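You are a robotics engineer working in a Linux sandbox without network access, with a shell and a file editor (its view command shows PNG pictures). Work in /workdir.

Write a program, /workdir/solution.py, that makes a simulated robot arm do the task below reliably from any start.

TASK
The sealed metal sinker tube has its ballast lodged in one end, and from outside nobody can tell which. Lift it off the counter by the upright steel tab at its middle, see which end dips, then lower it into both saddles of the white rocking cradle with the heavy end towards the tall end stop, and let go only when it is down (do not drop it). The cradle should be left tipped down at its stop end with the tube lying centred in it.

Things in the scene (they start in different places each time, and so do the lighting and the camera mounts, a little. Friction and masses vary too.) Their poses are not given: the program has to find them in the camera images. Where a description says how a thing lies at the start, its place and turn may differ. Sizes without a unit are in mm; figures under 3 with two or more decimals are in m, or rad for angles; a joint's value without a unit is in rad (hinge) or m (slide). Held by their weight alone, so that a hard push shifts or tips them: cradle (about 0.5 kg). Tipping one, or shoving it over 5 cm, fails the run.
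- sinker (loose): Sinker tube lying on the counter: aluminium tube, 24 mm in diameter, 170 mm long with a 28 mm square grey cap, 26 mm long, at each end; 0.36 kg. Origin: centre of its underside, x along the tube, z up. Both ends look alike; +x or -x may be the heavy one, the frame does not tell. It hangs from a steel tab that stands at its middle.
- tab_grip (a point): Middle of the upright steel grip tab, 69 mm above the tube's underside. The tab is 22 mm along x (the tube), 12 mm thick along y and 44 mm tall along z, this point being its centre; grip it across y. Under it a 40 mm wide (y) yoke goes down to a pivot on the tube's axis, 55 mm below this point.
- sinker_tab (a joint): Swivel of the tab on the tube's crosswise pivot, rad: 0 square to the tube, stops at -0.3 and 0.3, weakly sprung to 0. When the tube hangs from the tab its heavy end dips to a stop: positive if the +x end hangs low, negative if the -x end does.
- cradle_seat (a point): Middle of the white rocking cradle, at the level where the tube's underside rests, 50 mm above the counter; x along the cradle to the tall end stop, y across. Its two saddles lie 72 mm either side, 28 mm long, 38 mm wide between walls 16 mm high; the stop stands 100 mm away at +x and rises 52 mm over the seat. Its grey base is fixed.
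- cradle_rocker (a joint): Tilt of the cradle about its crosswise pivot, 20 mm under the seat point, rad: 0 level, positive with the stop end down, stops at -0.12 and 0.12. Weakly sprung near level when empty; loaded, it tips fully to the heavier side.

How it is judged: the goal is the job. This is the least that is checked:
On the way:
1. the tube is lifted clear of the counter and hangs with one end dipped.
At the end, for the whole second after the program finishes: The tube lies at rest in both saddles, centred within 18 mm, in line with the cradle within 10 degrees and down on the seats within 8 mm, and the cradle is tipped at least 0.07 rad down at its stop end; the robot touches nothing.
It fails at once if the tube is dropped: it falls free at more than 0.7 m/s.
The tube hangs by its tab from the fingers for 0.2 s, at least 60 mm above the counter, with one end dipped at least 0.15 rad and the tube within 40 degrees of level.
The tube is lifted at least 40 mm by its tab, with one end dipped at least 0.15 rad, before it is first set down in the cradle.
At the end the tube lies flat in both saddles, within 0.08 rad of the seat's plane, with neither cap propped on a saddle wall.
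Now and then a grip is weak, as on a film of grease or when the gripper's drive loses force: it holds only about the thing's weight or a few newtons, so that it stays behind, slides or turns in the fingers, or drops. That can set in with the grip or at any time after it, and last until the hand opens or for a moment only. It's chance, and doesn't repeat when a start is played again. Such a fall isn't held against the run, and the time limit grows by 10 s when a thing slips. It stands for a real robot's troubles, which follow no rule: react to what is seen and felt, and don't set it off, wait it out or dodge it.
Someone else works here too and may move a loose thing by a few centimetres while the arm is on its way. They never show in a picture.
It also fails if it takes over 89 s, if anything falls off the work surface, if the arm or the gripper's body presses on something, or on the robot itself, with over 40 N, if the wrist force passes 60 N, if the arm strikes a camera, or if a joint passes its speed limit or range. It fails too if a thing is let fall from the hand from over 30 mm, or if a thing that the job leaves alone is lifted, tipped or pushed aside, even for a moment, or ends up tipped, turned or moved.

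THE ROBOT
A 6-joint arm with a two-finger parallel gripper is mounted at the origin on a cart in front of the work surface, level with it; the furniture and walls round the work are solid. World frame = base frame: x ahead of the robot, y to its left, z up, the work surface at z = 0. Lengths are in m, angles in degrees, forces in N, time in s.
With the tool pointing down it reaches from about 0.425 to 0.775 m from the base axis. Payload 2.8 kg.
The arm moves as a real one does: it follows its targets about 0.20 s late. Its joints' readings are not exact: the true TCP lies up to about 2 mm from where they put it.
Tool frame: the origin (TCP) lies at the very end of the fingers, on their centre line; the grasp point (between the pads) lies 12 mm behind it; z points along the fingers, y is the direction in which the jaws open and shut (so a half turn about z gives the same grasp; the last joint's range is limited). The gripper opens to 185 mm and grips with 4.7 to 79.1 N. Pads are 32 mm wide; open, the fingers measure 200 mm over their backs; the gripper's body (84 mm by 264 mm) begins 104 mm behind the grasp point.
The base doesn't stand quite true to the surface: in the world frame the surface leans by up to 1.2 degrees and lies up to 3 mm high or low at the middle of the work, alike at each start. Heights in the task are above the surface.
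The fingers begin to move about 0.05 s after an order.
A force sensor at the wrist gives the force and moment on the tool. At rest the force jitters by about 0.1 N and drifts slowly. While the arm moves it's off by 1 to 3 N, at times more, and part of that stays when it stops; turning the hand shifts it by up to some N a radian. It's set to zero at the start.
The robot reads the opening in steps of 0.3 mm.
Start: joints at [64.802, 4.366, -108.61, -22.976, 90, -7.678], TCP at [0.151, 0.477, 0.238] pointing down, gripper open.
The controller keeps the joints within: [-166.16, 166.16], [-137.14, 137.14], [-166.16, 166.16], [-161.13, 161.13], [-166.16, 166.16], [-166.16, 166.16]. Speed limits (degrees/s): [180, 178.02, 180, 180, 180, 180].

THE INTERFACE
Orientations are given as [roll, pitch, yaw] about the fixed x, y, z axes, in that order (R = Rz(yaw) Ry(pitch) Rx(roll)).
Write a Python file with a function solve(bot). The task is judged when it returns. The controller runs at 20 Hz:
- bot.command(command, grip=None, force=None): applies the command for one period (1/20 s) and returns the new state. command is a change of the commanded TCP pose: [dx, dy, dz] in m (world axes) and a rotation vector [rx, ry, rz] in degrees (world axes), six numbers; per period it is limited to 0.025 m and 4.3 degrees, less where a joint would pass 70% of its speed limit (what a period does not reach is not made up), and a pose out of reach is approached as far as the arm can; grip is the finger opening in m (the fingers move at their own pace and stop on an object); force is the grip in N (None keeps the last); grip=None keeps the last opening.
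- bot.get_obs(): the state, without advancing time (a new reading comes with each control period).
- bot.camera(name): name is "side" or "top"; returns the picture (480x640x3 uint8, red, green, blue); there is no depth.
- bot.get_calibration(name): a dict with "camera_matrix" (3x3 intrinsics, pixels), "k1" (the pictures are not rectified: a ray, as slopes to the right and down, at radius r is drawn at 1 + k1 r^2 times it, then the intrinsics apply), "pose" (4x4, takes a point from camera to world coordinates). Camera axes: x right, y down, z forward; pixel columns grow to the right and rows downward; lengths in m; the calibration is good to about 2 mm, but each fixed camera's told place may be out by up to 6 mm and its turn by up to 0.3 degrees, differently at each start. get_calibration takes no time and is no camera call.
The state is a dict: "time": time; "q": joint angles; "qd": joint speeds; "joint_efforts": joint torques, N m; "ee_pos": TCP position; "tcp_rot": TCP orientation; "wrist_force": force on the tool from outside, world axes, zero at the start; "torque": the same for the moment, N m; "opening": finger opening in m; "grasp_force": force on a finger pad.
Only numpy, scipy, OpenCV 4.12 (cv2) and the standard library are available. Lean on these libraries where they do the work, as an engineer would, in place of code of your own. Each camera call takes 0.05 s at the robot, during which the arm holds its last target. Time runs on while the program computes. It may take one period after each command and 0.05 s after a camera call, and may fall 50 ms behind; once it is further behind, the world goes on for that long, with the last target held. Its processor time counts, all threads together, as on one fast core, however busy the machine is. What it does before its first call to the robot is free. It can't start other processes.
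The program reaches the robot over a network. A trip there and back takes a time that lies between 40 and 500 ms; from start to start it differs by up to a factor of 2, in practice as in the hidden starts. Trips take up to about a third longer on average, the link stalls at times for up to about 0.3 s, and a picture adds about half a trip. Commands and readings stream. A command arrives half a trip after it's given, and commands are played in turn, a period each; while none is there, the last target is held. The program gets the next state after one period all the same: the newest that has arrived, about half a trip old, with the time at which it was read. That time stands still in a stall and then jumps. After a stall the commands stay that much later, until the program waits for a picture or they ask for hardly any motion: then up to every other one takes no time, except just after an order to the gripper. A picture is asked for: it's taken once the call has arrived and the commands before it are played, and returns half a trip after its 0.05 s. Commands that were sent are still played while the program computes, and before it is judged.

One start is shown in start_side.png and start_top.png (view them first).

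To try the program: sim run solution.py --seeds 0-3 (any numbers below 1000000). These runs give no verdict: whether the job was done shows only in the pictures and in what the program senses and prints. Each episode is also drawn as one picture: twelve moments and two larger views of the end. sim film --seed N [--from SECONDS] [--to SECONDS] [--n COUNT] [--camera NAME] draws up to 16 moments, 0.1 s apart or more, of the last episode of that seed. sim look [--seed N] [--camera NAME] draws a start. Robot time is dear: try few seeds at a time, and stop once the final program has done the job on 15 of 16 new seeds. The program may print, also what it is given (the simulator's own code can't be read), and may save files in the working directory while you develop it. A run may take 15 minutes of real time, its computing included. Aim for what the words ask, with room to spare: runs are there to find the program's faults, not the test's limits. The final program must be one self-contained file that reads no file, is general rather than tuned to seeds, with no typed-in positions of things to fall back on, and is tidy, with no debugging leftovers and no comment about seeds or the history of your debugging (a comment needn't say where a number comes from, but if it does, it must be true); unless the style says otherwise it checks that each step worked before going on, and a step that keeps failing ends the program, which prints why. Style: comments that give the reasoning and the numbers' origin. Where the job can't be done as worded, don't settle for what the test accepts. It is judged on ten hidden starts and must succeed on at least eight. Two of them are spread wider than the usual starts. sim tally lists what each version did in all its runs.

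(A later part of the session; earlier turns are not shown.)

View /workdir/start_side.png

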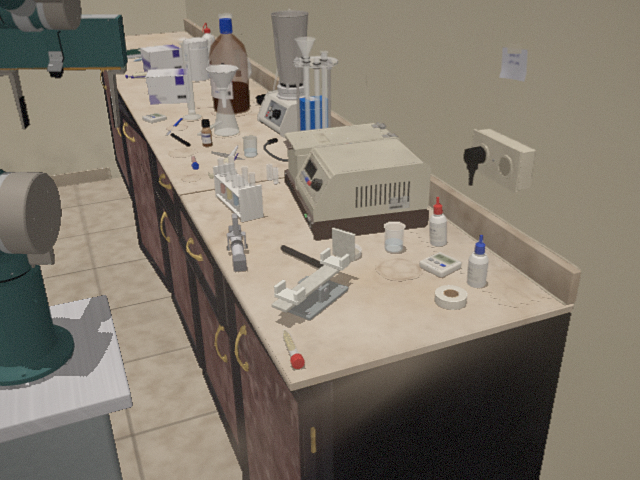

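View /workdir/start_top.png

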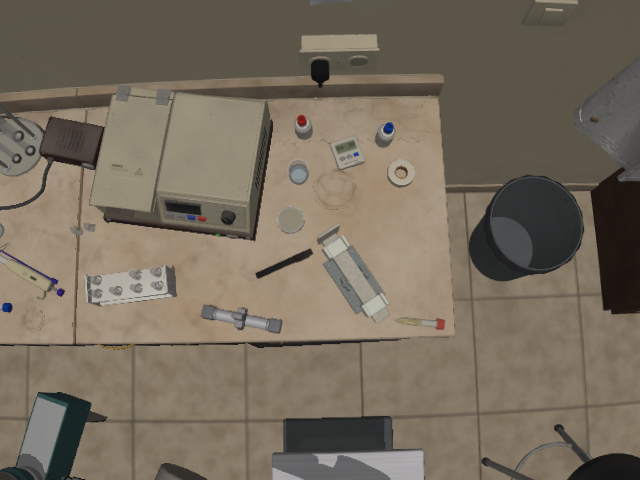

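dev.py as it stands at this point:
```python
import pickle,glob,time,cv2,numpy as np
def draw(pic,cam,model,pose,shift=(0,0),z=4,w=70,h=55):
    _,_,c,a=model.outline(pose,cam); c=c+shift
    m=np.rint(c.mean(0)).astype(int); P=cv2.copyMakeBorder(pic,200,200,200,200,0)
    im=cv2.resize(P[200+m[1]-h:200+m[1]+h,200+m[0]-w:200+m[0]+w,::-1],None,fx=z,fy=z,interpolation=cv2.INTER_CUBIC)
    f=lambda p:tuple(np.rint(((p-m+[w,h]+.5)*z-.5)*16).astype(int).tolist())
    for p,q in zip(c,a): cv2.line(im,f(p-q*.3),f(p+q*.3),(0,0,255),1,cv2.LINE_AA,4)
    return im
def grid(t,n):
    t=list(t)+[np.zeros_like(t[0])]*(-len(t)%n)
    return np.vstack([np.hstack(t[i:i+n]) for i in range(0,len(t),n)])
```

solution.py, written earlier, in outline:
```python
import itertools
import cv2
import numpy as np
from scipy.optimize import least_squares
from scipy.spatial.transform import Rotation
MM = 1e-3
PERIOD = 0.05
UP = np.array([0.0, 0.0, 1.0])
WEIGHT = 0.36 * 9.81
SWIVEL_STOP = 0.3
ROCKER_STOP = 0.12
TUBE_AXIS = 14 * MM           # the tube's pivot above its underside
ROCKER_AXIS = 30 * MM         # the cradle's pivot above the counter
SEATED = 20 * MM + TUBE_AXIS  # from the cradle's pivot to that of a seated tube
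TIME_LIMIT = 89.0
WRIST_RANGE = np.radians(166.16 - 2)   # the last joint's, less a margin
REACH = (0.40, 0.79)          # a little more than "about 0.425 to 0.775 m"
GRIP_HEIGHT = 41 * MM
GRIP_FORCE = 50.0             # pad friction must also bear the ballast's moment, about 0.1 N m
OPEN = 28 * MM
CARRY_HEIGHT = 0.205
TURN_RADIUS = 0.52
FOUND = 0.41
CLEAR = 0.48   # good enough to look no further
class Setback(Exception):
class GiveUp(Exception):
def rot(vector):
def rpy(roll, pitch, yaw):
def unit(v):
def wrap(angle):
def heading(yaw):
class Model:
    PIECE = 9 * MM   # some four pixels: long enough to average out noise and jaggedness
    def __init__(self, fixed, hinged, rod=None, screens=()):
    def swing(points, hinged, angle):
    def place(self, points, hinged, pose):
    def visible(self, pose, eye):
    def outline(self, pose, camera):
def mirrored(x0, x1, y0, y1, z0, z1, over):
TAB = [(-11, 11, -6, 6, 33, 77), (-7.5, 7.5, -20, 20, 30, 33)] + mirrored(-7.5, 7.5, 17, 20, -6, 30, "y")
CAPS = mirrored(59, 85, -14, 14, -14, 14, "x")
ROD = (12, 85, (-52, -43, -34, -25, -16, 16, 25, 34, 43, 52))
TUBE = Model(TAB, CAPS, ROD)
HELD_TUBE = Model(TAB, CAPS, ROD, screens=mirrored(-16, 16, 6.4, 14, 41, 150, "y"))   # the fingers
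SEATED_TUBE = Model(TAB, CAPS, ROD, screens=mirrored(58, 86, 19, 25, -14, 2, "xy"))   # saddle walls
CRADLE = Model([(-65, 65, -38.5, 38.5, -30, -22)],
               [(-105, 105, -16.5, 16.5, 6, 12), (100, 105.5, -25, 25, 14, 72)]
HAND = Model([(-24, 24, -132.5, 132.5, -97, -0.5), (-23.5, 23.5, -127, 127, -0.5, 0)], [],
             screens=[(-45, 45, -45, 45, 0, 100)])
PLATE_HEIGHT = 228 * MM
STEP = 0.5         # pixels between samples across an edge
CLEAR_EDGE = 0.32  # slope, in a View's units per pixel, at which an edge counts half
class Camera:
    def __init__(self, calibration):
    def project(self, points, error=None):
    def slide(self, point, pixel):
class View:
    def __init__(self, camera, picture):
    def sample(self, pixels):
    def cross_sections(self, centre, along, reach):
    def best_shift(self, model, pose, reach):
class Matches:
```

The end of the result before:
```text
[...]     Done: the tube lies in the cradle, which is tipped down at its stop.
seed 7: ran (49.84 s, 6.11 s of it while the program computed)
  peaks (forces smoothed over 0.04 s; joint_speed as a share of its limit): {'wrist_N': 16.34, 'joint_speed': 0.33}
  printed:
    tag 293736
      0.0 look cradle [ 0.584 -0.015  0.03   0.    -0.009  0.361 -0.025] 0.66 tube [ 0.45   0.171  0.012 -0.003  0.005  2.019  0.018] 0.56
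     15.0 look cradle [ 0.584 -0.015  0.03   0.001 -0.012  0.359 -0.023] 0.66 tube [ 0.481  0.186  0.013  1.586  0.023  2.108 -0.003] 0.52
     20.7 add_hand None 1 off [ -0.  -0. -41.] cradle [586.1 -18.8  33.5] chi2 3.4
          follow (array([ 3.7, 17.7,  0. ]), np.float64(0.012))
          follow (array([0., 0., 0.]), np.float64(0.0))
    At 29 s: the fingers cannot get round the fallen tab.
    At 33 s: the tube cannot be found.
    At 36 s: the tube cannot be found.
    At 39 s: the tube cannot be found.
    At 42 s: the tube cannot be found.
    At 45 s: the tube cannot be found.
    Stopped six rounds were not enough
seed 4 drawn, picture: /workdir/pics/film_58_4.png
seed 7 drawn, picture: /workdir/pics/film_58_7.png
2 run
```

```bash
cd /workdir; python3 - <<'E'
from solution import *;from dev import *
np.set_printoptions(precision=3,suppress=True,linewidth=200)
L=pickle.load(open('data/run263111.pkl','rb'))
for t,o in L['log']:
    if np.linalg.norm(o['wrist_force'])>20: print('%.2f'%o['time'],t,o['ee_pos'],o['wrist_force'].round(1),o['opening'],o['grasp_force'])
A=[(n,p,Camera(L['cal'][n]).project(np.array([.635,.165,.04]))) for n,p,o in [L['pics'][i] for i in (5,7,8,10,11,12)]]
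L=pickle.load(open('data/run293736.pkl','rb'))
A+=[(n,p,Camera(L['cal'][n]).project(np.array([.48,.19,.02]))) for n,p,o in L['pics'][2:10]]
cv2.imwrite('pics/z.png',grid([cv2.resize(p[int(m[1])-50:int(m[1])+50,int(m[0])-55:int(m[0])+55,::-1],None,fx=3.5,fy=3.5,interpolation=cv2.INTER_CUBIC) for n,p,m in A],5))
E
```

View /workdir/pics/z.png

```text
34.57 [0.635 0.164 0.115 2.689] [0.637 0.164 0.147] [ -8.3 -17.5  19.2] 0.027768 10.247398240026087
34.62 [0.635 0.164 0.115 2.689] [0.638 0.162 0.141] [ -8.9 -21.5  25.3] 0.027768 12.671382012194954
34.67 [0.635 0.164 0.115 2.689] [0.639 0.161 0.136] [  4.3 -20.4   9.5] 0.027768 7.627705069971853
34.71 [0.635 0.164 0.115 2.689] [0.639 0.16  0.132] [ -1.9 -22.1  19.7] 0.027768 10.052285598694652
34.76 [0.635 0.164 0.115 2.689] [0.639 0.16  0.128] [ -1.8 -21.6  19.3] 0.027768 9.894098260556348
34.83 [0.635 0.164 0.115 2.689] [0.639 0.16  0.124] [ -2.2 -21.7  19.1] 0.027768 9.929527990316274
34.88 [0.635 0.164 0.115 2.689] [0.639 0.16  0.122] [ -3.  -22.3  20.8] 0.027768 10.503493951982819
34.93 [0.635 0.164 0.115 2.689] [0.639 0.16  0.122] [ -4.9 -22.9  22. ] 0.027768 11.0080555647437
34.98 [0.635 0.164 0.115 2.689] [0.639 0.16  0.121] [ -8.5 -23.7  25.8] 0.027768 11.87529716276913
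34.99 [0.635 0.164 0.115 2.689] [0.639 0.16  0.121] [ -9.  -23.7  26. ] 0.027768 11.952807050402043
35.04 [0.635 0.164 0.115 2.689] [0.639 0.16  0.121] [ -5.7 -23.7  22.1] 0.027768 11.46385668165749
35.09 [0.635 0.164 0.115 2.689] [0.64  0.16  0.121] [ -7.8 -24.3  25.2] 0.027768 12.198311775864568
35.18 [0.635 0.164 0.115 2.689] [0.64  0.16  0.121] [ -8.5 -24.4  25.7] 0.027768 12.278216692357091
35.21 [0.635 0.164 0.115 2.689] [0.64  0.16  0.121] [ -8.6 -24.4  25.7] 0.027768 12.303631498944014
35.26 [0.635 0.164 0.115 2.689] [0.64  0.16  0.121] [ -8.9 -24.3  25.9] 0.027768 12.331738047651015
35.31 [0.635 0.164 0.115 2.689] [0.64  0.16  0.121] [ -8.9 -24.6  26.1] 0.027768 12.35168106664787
35.36 [0.635 0.164 0.115 2.689] [0.64  0.16  0.121] [ -9.1 -24.6  26.1] 0.027768 12.363886702805758
35.42 [0.635 0.164 0.115 2.689] [0.64  0.16  0.121] [ -9.1 -24.5  26. ] 0.027768 12.370969381299801
35.47 [0.635 0.164 0.115 2.689] [0.64  0.16  0.121] [ -9.1 -24.4  26. ] 0.027768 12.376003189128824
35.53 [0.635 0.164 0.115 2.689] [0.64  0.16  0.121] [ -9.1 -24.5  25.9] 0.027768 12.380804684216855
35.58 [0.635 0.164 0.115 2.689] [0.64  0.16  0.121] [ -9.  -24.5  26.1] 0.027768 12.380574069684371
35.61 [0.635 0.164 0.115 2.689] [0.64  0.16  0.121] [ -9.2 -24.6  26.1] 0.027768 12.381449841923313
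35.66 [0.635 0.164 0.115 2.689] [0.64  0.16  0.121] [ -9.1 -24.5  26.2] 0.027768 12.380806571018184
35.67 [0.635 0.164 0.115 2.689] [0.64  0.16  0.121] [ -9.1 -24.6  26.1] 0.027768 12.380978939618217
35.72 [0.635 0.164 0.115 2.689] [0.64  0.16  0.121] [ -9.1 -24.3  26.2] 0.027768 12.383876350504579
35.77 [0.635 0.164 0.115 2.689] [0.64  0.16  0.121] [ -9.1 -24.6  26.1] 0.027768 12.380443434230983
35.84 [0.635 0.164 0.115 2.689] [0.64  0.16  0.121] [ -9.  -24.5  26.2] 0.027768 12.381440667668357
35.93 [0.635 0.164 0.115 2.689] [0.64  0.16  0.121] [ -9.2 -24.4  26.2] 0.027768 12.382562657876406
35.97 [0.635 0.164 0.115 2.689] [0.64  0.16  0.121] [ -9.1 -24.4  26.2] 0.027768 12.383165966748493
36.02 [0.635 0.164 0.115 2.689] [0.64  0.16  0.121] [ -9.1 -24.6  26.2] 0.027768 12.382999763649423
36.05 [0.635 0.164 0.115 2.689] [0.64  0.16  0.121] [ -9.  -24.5  26.2] 0.027768 12.38264115047059
36.08 [0.635 0.164 0.115 2.689] [0.64  0.16  0.121] [ -9.1 -24.6  26.1] 0.027768 12.382812991272658
36.13 [0.635 0.164 0.115 2.689] [0.64  0.16  0.121] [ -9.  -24.5  26.2] 0.027768 12.381581354420632
36.19 [0.635 0.164 0.115 2.689] [0.64  0.16  0.121] [ -8.9 -24.5  26.1] 0.027768 12.38115103013115
36.24 [0.635 0.164 0.115 2.689] [0.64  0.16  0.121] [ -9.  -24.6  26. ] 0.027768 12.38105923999683
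36.33 [0.635 0.164 0.115 2.689] [0.64  0.16  0.121] [ -9.1 -24.5  26.1] 0.027768 12.383258048939751
36.38 [0.635 0.164 0.115 2.689] [0.64  0.16  0.121] [ -9.1 -24.5  26.1] 0.027768 12.382573331706226
36.42 [0.635 0.164 0.115 2.689] [0.64  0.16  0.121] [ -9.1 -24.5  26.1] 0.027768 12.382188183255494
36.47 [0.635 0.164 0.115 2.689] [0.64  0.16  0.121] [ -9.1 -24.5  26.3] 0.027768 12.383124431362376
36.52 [0.635 0.164 0.115 2.689] [0.64  0.16  0.121] [ -9.  -24.5  26.2] 0.027768 12.382770179392537
36.58 [0.635 0.164 0.115 2.689] [0.64  0.16  0.121] [ -9.1 -24.6  26.2] 0.027768 12.383044829475693
36.62 [0.635 0.164 0.115 2.689] [0.64  0.16  0.121] [ -9.  -24.5  26.1] 0.027768 12.382644403260201
36.68 [0.635 0.164 0.115 2.689] [0.64  0.16  0.121] [ -9.1 -24.5  26.2] 0.027768 12.38295711853425
36.73 [0.635 0.164 0.115 2.689] [0.64  0.16  0.121] [ -9.2 -24.4  26.2] 0.027768 12.383952054369729
36.77 [0.635 0.164 0.115 2.689] [0.64  0.16  0.121] [ -9.  -24.6  26.1] 0.027768 12.380887332401471
36.83 [0.635 0.164 0.115 2.689] [0.64  0.16  0.121] [ -9.  -24.5  26.3] 0.027768 12.383029760385398
36.88 [0.635 0.164 0.115 2.689] [0.64  0.16  0.121] [ -9.  -24.5  26.1] 0.027768 12.383367644943064
36.94 [0.635 0.164 0.115 2.689] [0.64  0.16  0.121] [ -9.1 -24.5  26.1] 0.027768 12.383419035177212
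36.99 [0.635 0.164 0.115 2.689] [0.64  0.16  0.121] [ -9.  -24.5  26. ] 0.027768 12.382114070642274
37.02 [0.635 0.164 0.115 2.689] [0.64  0.16  0.121] [ -9.1 -24.5  26.2] 0.027768 12.38325158614316
37.06 [0.635 0.164 0.115 2.689] [0.64  0.16  0.121] [ -9.1 -24.5  26.2] 0.027768 12.381533330044476
37.11 [0.635 0.164 0.115 2.689] [0.64  0.16  0.121] [ -9.2 -24.5  26.2] 0.027768 12.382838201156119
37.18 [0.635 0.164 0.115 2.689] [0.64  0.16  0.121] [ -9.2 -24.5  26.1] 0.027768 12.383968667127192
37.21 [0.635 0.164 0.115 2.689] [0.64  0.16  0.121] [ -9.1 -24.6  26.2] 0.027768 12.382546962762717
37.26 [0.635 0.164 0.115 2.689] [0.64  0.16  0.121] [ -9.1 -24.5  26.2] 0.027768 12.383580834284658
38.33 [0.64  0.16  0.121 2.686] [0.64  0.16  0.121] [ -9.1 -24.5  26.2] 0.027768 12.38170493292273
38.38 [0.64  0.16  0.121 2.686] [0.64  0.16  0.121] [ -9.1 -24.4  26.2] 0.027768 12.382251710660057
38.43 [0.64  0.16  0.121 2.686] [0.64  0.16  0.121] [ -9.1 -24.5  26.2] 0.027768 12.382015756593319
38.47 [0.64  0.16  0.121 2.686] [0.64  0.16  0.121] [ -9.2 -24.5  26.2] 0.027768 12.38255508709699
38.52 [0.64  0.16  0.121 2.686] [0.64  0.16  0.121] [ -9.2 -24.6  26.1] 0.027768 12.38426297015394
38.56 [0.639 0.159 0.12  2.686] [0.64  0.16  0.121] [ -9.2 -24.5  26.2] 0.027768 12.38268479006365
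38.60 [0.639 0.159 0.119 2.686] [0.64  0.16  0.121] [ -9.1 -24.6  26.1] 0.027768 12.380612710257992
38.65 [0.639 0.159 0.118 2.687] [0.64  0.16  0.121] [ -9.1 -24.6  26.1] 0.027768 12.384600879158825
38.73 [0.639 0.159 0.116 2.687] [0.64  0.16  0.121] [ -9.1 -24.5  26. ] 0.027768 12.382520126266172
38.78 [0.638 0.158 0.114 2.687] [0.64  0.16  0.121] [ -9.1 -24.6  26.2] 0.027768 12.382878157950472
38.83 [0.638 0.158 0.112 2.687] [0.64  0.16  0.121] [ -9.2 -24.5  26.1] 0.027768 12.382674544060137
38.89 [0.638 0.157 0.109 2.688] [0.64  0.16  0.121] [ -9.2 -24.6  26.1] 0.027768 12.383891136705643
38.94 [0.637 0.157 0.106 2.688] [0.64  0.16  0.121] [ -6.2 -24.5  23.2] 0.027768 11.858736234280514
38.94 [0.637 0.156 0.104 2.688] [0.64  0.16  0.121] [ -6.2 -24.5  23.2] 0.027768 11.858736234280514
38.99 [0.637 0.156 0.102 2.689] [0.64  0.16  0.121] [ -3.9 -23.2  23.1] 0.027768 11.046997314115288
39.08 [0.636 0.156 0.1   2.689] [0.64  0.159 0.12 ] [ -1.7 -21.7  21.2] 0.027768 10.117936135648051
39.12 [0.636 0.155 0.099 2.689] [0.64  0.159 0.119] [ -0.7 -20.8  19.4] 0.027768 9.52224755033967
39.18 [0.636 0.155 0.098 2.689] [0.64  0.159 0.118] [  0.1 -19.1  17.5] 0.027768 8.509689449711004
39.23 [0.636 0.155 0.097 2.689] [0.639 0.159 0.116] [  0.6 -16.9  14.7] 0.027768 7.342441205255454
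41.62 [0.636 0.155 0.055 2.689] [0.635 0.158 0.071] [ -1.9 -15.5  13.8] 0.027768 6.768149791041651
41.64 [0.636 0.155 0.055 2.689] [0.635 0.158 0.07 ] [ -1.9 -16.1  14.4] 0.027768 6.902562241484702
41.67 [0.636 0.155 0.055 2.689] [0.635 0.158 0.068] [ -1.6 -15.9  13.9] 0.027768 7.0357419960752665
41.73 [0.636 0.155 0.055 2.689] [0.635 0.158 0.065] [ -1.7 -16.1  14.1] 0.027768 7.192990345519092
41.84 [0.636 0.155 0.055 2.689] [0.635 0.158 0.059] [ -2.1 -17.1  15.2] 0.027768 7.78615235709367
41.89 [0.636 0.155 0.055 2.689] [0.635 0.158 0.057] [ -2.9 -17.7  16.4] 0.027768 8.337550970354641
41.93 [0.636 0.155 0.055 2.689] [0.635 0.157 0.056] [ -1.4 -17.5  14.6] 0.027768 7.621474399493309
41.97 [0.636 0.155 0.055 2.689] [0.635 0.157 0.055] [ -1.1 -17.4  14.4] 0.027768 7.574841599671345
42.02 [0.636 0.155 0.055 2.689] [0.635 0.157 0.054] [ -1.7 -17.6  14.7] 0.027768 7.72830100137071
42.08 [0.636 0.155 0.055 2.689] [0.635 0.157 0.053] [ -4.6 -18.2  17.7] 0.027768 8.838365338523033
42.12 [0.636 0.155 0.055 2.689] [0.635 0.157 0.053] [ -5.4 -18.5  18.3] 0.027768 9.090776857319725
42.17 [0.636 0.155 0.055 2.689] [0.635 0.157 0.053] [ -4.4 -18.5  16.8] 0.027768 8.471462923007493
42.22 [0.636 0.155 0.055 2.689] [0.635 0.157 0.053] [ -4.8 -18.5  17.8] 0.027768 8.604458323729887
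42.28 [0.636 0.155 0.055 2.689] [0.635 0.157 0.053] [ -4.7 -18.7  17.4] 0.027768 8.646356898110845
42.32 [0.636 0.155 0.055 2.689] [0.635 0.157 0.053] [ -5.  -18.8  17.9] 0.027768 8.746138285472682
42.37 [0.636 0.155 0.055 2.689] [0.635 0.157 0.053] [ -5.3 -18.7  18. ] 0.027768 8.775862609363685
42.42 [0.636 0.155 0.055 2.689] [0.635 0.157 0.053] [ -4.5 -18.8  17.3] 0.027768 8.675599013484145
42.48 [0.636 0.155 0.055 2.689] [0.635 0.157 0.053] [ -4.9 -18.8  17.6] 0.027768 8.749263194523564
42.53 [0.636 0.155 0.055 2.689] [0.635 0.157 0.053] [ -5.  -18.8  17.7] 0.027768 8.756144374204666
42.58 [0.636 0.155 0.055 2.689] [0.635 0.157 0.053] [ -5.  -18.8  17.6] 0.027768 8.757391334744398
42.64 [0.636 0.155 0.055 2.689] [0.635 0.157 0.053] [ -5.  -18.9  17.6] 0.027768 8.757551898768554
42.69 [0.636 0.155 0.055 2.689] [0.635 0.157 0.053] [ -5.  -18.7  17.5] 0.027768 8.758609290141521
42.73 [0.636 0.155 0.055 2.689] [0.635 0.157 0.053] [ -5.1 -18.7  17.6] 0.027768 8.757773542573943
42.77 [0.636 0.155 0.055 2.689] [0.635 0.157 0.053] [ -5.  -18.7  17.6] 0.027768 8.759470917682677
42.83 [0.636 0.155 0.055 2.689] [0.635 0.157 0.053] [ -5.  -18.9  17.7] 0.027768 8.759950729103991
42.88 [0.636 0.155 0.055 2.689] [0.635 0.157 0.053] [ -5.  -18.8  17.7] 0.027768 8.760344706537069
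42.92 [0.636 0.155 0.055 2.689] [0.635 0.157 0.053] [ -5.  -18.8  17.7] 0.027768 8.759753992565038
42.97 [0.636 0.155 0.055 2.689] [0.635 0.157 0.053] [ -5.1 -18.8  17.5] 0.027768 8.759792532327992
43.03 [0.636 0.155 0.055 2.689] [0.635 0.157 0.053] [ -5.  -18.8  17.7] 0.027768 8.759780563150343
43.08 [0.636 0.155 0.055 2.689] [0.635 0.157 0.053] [ -4.9 -18.8  17.6] 0.027768 8.759884032328102
43.13 [0.636 0.155 0.055 2.689] [0.635 0.157 0.053] [ -5.1 -18.7  17.6] 0.027768 8.75989547345796
43.18 [0.636 0.155 0.055 2.689] [0.635 0.157 0.053] [ -5.  -18.7  17.7] 0.027768 8.759821544221893
43.21 [0.636 0.155 0.055 2.689] [0.635 0.157 0.053] [ -5.1 -18.8  17.6] 0.027768 8.75954490886727
43.26 [0.636 0.155 0.055 2.689] [0.635 0.157 0.053] [ -5.  -18.8  17.6] 0.027768 8.759672648110666
43.34 [0.636 0.155 0.055 2.689] [0.635 0.157 0.053] [ -5.1 -18.7  17.6] 0.027768 8.759422909107002
43.38 [0.636 0.155 0.055 2.689] [0.635 0.157 0.053] [ -5.1 -18.8  17.6] 0.027768 8.759164240665882
43.42 [0.636 0.155 0.055 2.689] [0.635 0.157 0.053] [ -5.  -19.   17.6] 0.027768 8.759961697948597
43.48 [0.636 0.155 0.055 2.689] [0.635 0.157 0.053] [ -4.9 -18.8  17.5] 0.027768 8.759580970639718
43.49 [0.636 0.155 0.055 2.689] [0.635 0.157 0.053] [ -5.1 -18.8  17.7] 0.027768 8.759914999735088
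43.54 [0.636 0.155 0.055 2.689] [0.635 0.157 0.053] [ -5.1 -18.7  17.5] 0.027768 8.759634035582451
43.61 [0.636 0.155 0.055 2.689] [0.635 0.157 0.053] [ -5.  -18.9  17.5] 0.027768 8.759646088184354
43.66 [0.636 0.155 0.055 2.689] [0.635 0.157 0.053] [ -5.1 -18.9  17.7] 0.027768 8.758929864186484
43.67 [0.636 0.155 0.055 2.689] [0.635 0.157 0.053] [ -5.1 -18.8  17.7] 0.027768 8.75966498601315
43.67 [0.636 0.155 0.055 2.689] [0.635 0.157 0.053] [ -5.1 -18.8  17.7] 0.027768 8.75966498601315
43.83 [0.636 0.155 0.055 2.689] [0.635 0.157 0.053] [ -5.2 -18.8  17.5] 0.027768 8.760260801316804
43.86 [0.636 0.155 0.055 2.689] [0.635 0.157 0.053] [ -4.9 -18.8  17.6] 0.027768 8.759479196850748
43.90 [0.636 0.155 0.055 2.689] [0.635 0.157 0.053] [ -5.1 -18.9  17.7] 0.027768 8.759193252061834
43.95 [0.636 0.155 0.055 2.689] [0.635 0.157 0.053] [ -4.9 -18.8  17.5] 0.027768 8.75945662131187
44.03 [0.636 0.155 0.055 2.689] [0.635 0.157 0.053] [ -5.1 -18.7  17.7] 0.027768 8.759430590181978
44.06 [0.636 0.155 0.055 2.689] [0.635 0.157 0.053] [ -4.9 -18.8  17.6] 0.027768 8.759246050080378
44.11 [0.636 0.155 0.055 2.689] [0.635 0.157 0.053] [ -5.1 -18.8  17.6] 0.027768 8.759339498961651
44.17 [0.636 0.155 0.055 2.689] [0.635 0.157 0.053] [ -5.  -18.9  17.6] 0.027768 8.759594314107915
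44.22 [0.636 0.155 0.055 2.689] [0.635 0.157 0.053] [ -5.1 -18.8  17.7] 0.027768 8.759570541480741
44.29 [0.636 0.155 0.055 2.689] [0.635 0.157 0.053] [ -5.1 -18.8  17.6] 0.027768 8.759528080635448
44.34 [0.636 0.155 0.055 2.689] [0.635 0.157 0.053] [ -4.9 -18.9  17.5] 0.027768 8.759526468768115
44.36 [0.636 0.155 0.055 2.689] [0.635 0.157 0.053] [ -5.1 -18.7  17.5] 0.027768 8.759432953712576
44.41 [0.636 0.155 0.055 2.689] [0.635 0.157 0.053] [ -5.  -18.8  17.5] 0.027768 8.75953610419998
44.48 [0.636 0.155 0.055 2.689] [0.635 0.157 0.053] [ -5.  -18.7  17.7] 0.027768 8.758987426070064
44.52 [0.636 0.155 0.055 2.689] [0.635 0.157 0.053] [ -4.9 -18.8  17.5] 0.027768 8.759061922259548
44.55 [0.636 0.155 0.055 2.689] [0.635 0.157 0.053] [ -5.1 -18.9  17.7] 0.027768 8.759508660348843
44.60 [0.635 0.157 0.053 2.691] [0.635 0.157 0.053] [ -5.1 -18.8  17.6] 0.027768 8.758864415731296
44.64 [0.635 0.157 0.053 2.691] [0.635 0.157 0.053] [ -5.  -18.8  17.6] 0.027768 8.759668217920478
44.69 [0.635 0.157 0.053 2.691] [0.635 0.157 0.053] [ -5.1 -18.8  17.8] 0.027768 8.75942490427775
44.78 [0.635 0.157 0.053 2.691] [0.635 0.157 0.053] [ -5.1 -18.8  17.5] 0.027768 8.758974106679887
44.83 [0.635 0.157 0.053 2.691] [0.635 0.157 0.053] [ -5.  -18.6  17.6] 0.027768 8.758800367735375
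44.85 [0.635 0.157 0.053 2.691] [0.635 0.157 0.053] [ -5.1 -18.9  17.7] 0.027768 8.759573694626965
44.90 [0.635 0.157 0.053 2.691] [0.635 0.157 0.053] [ -5.1 -18.7  17.7] 0.027768 8.759585423892418
44.98 [0.635 0.157 0.053 2.691] [0.635 0.157 0.053] [ -5.1 -18.8  17.6] 0.027768 8.759624264383774
45.03 [0.635 0.157 0.053 2.691] [0.635 0.157 0.053] [ -5.1 -18.7  17.5] 0.027768 8.759410830394359
45.08 [0.635 0.157 0.053 2.691] [0.635 0.157 0.053] [ -5.1 -18.7  17.6] 0.027768 8.75948818051171
45.14 [0.635 0.157 0.053 2.691] [0.635 0.157 0.053] [ -5.1 -18.7  17.6] 0.027768 8.75950362644403
```

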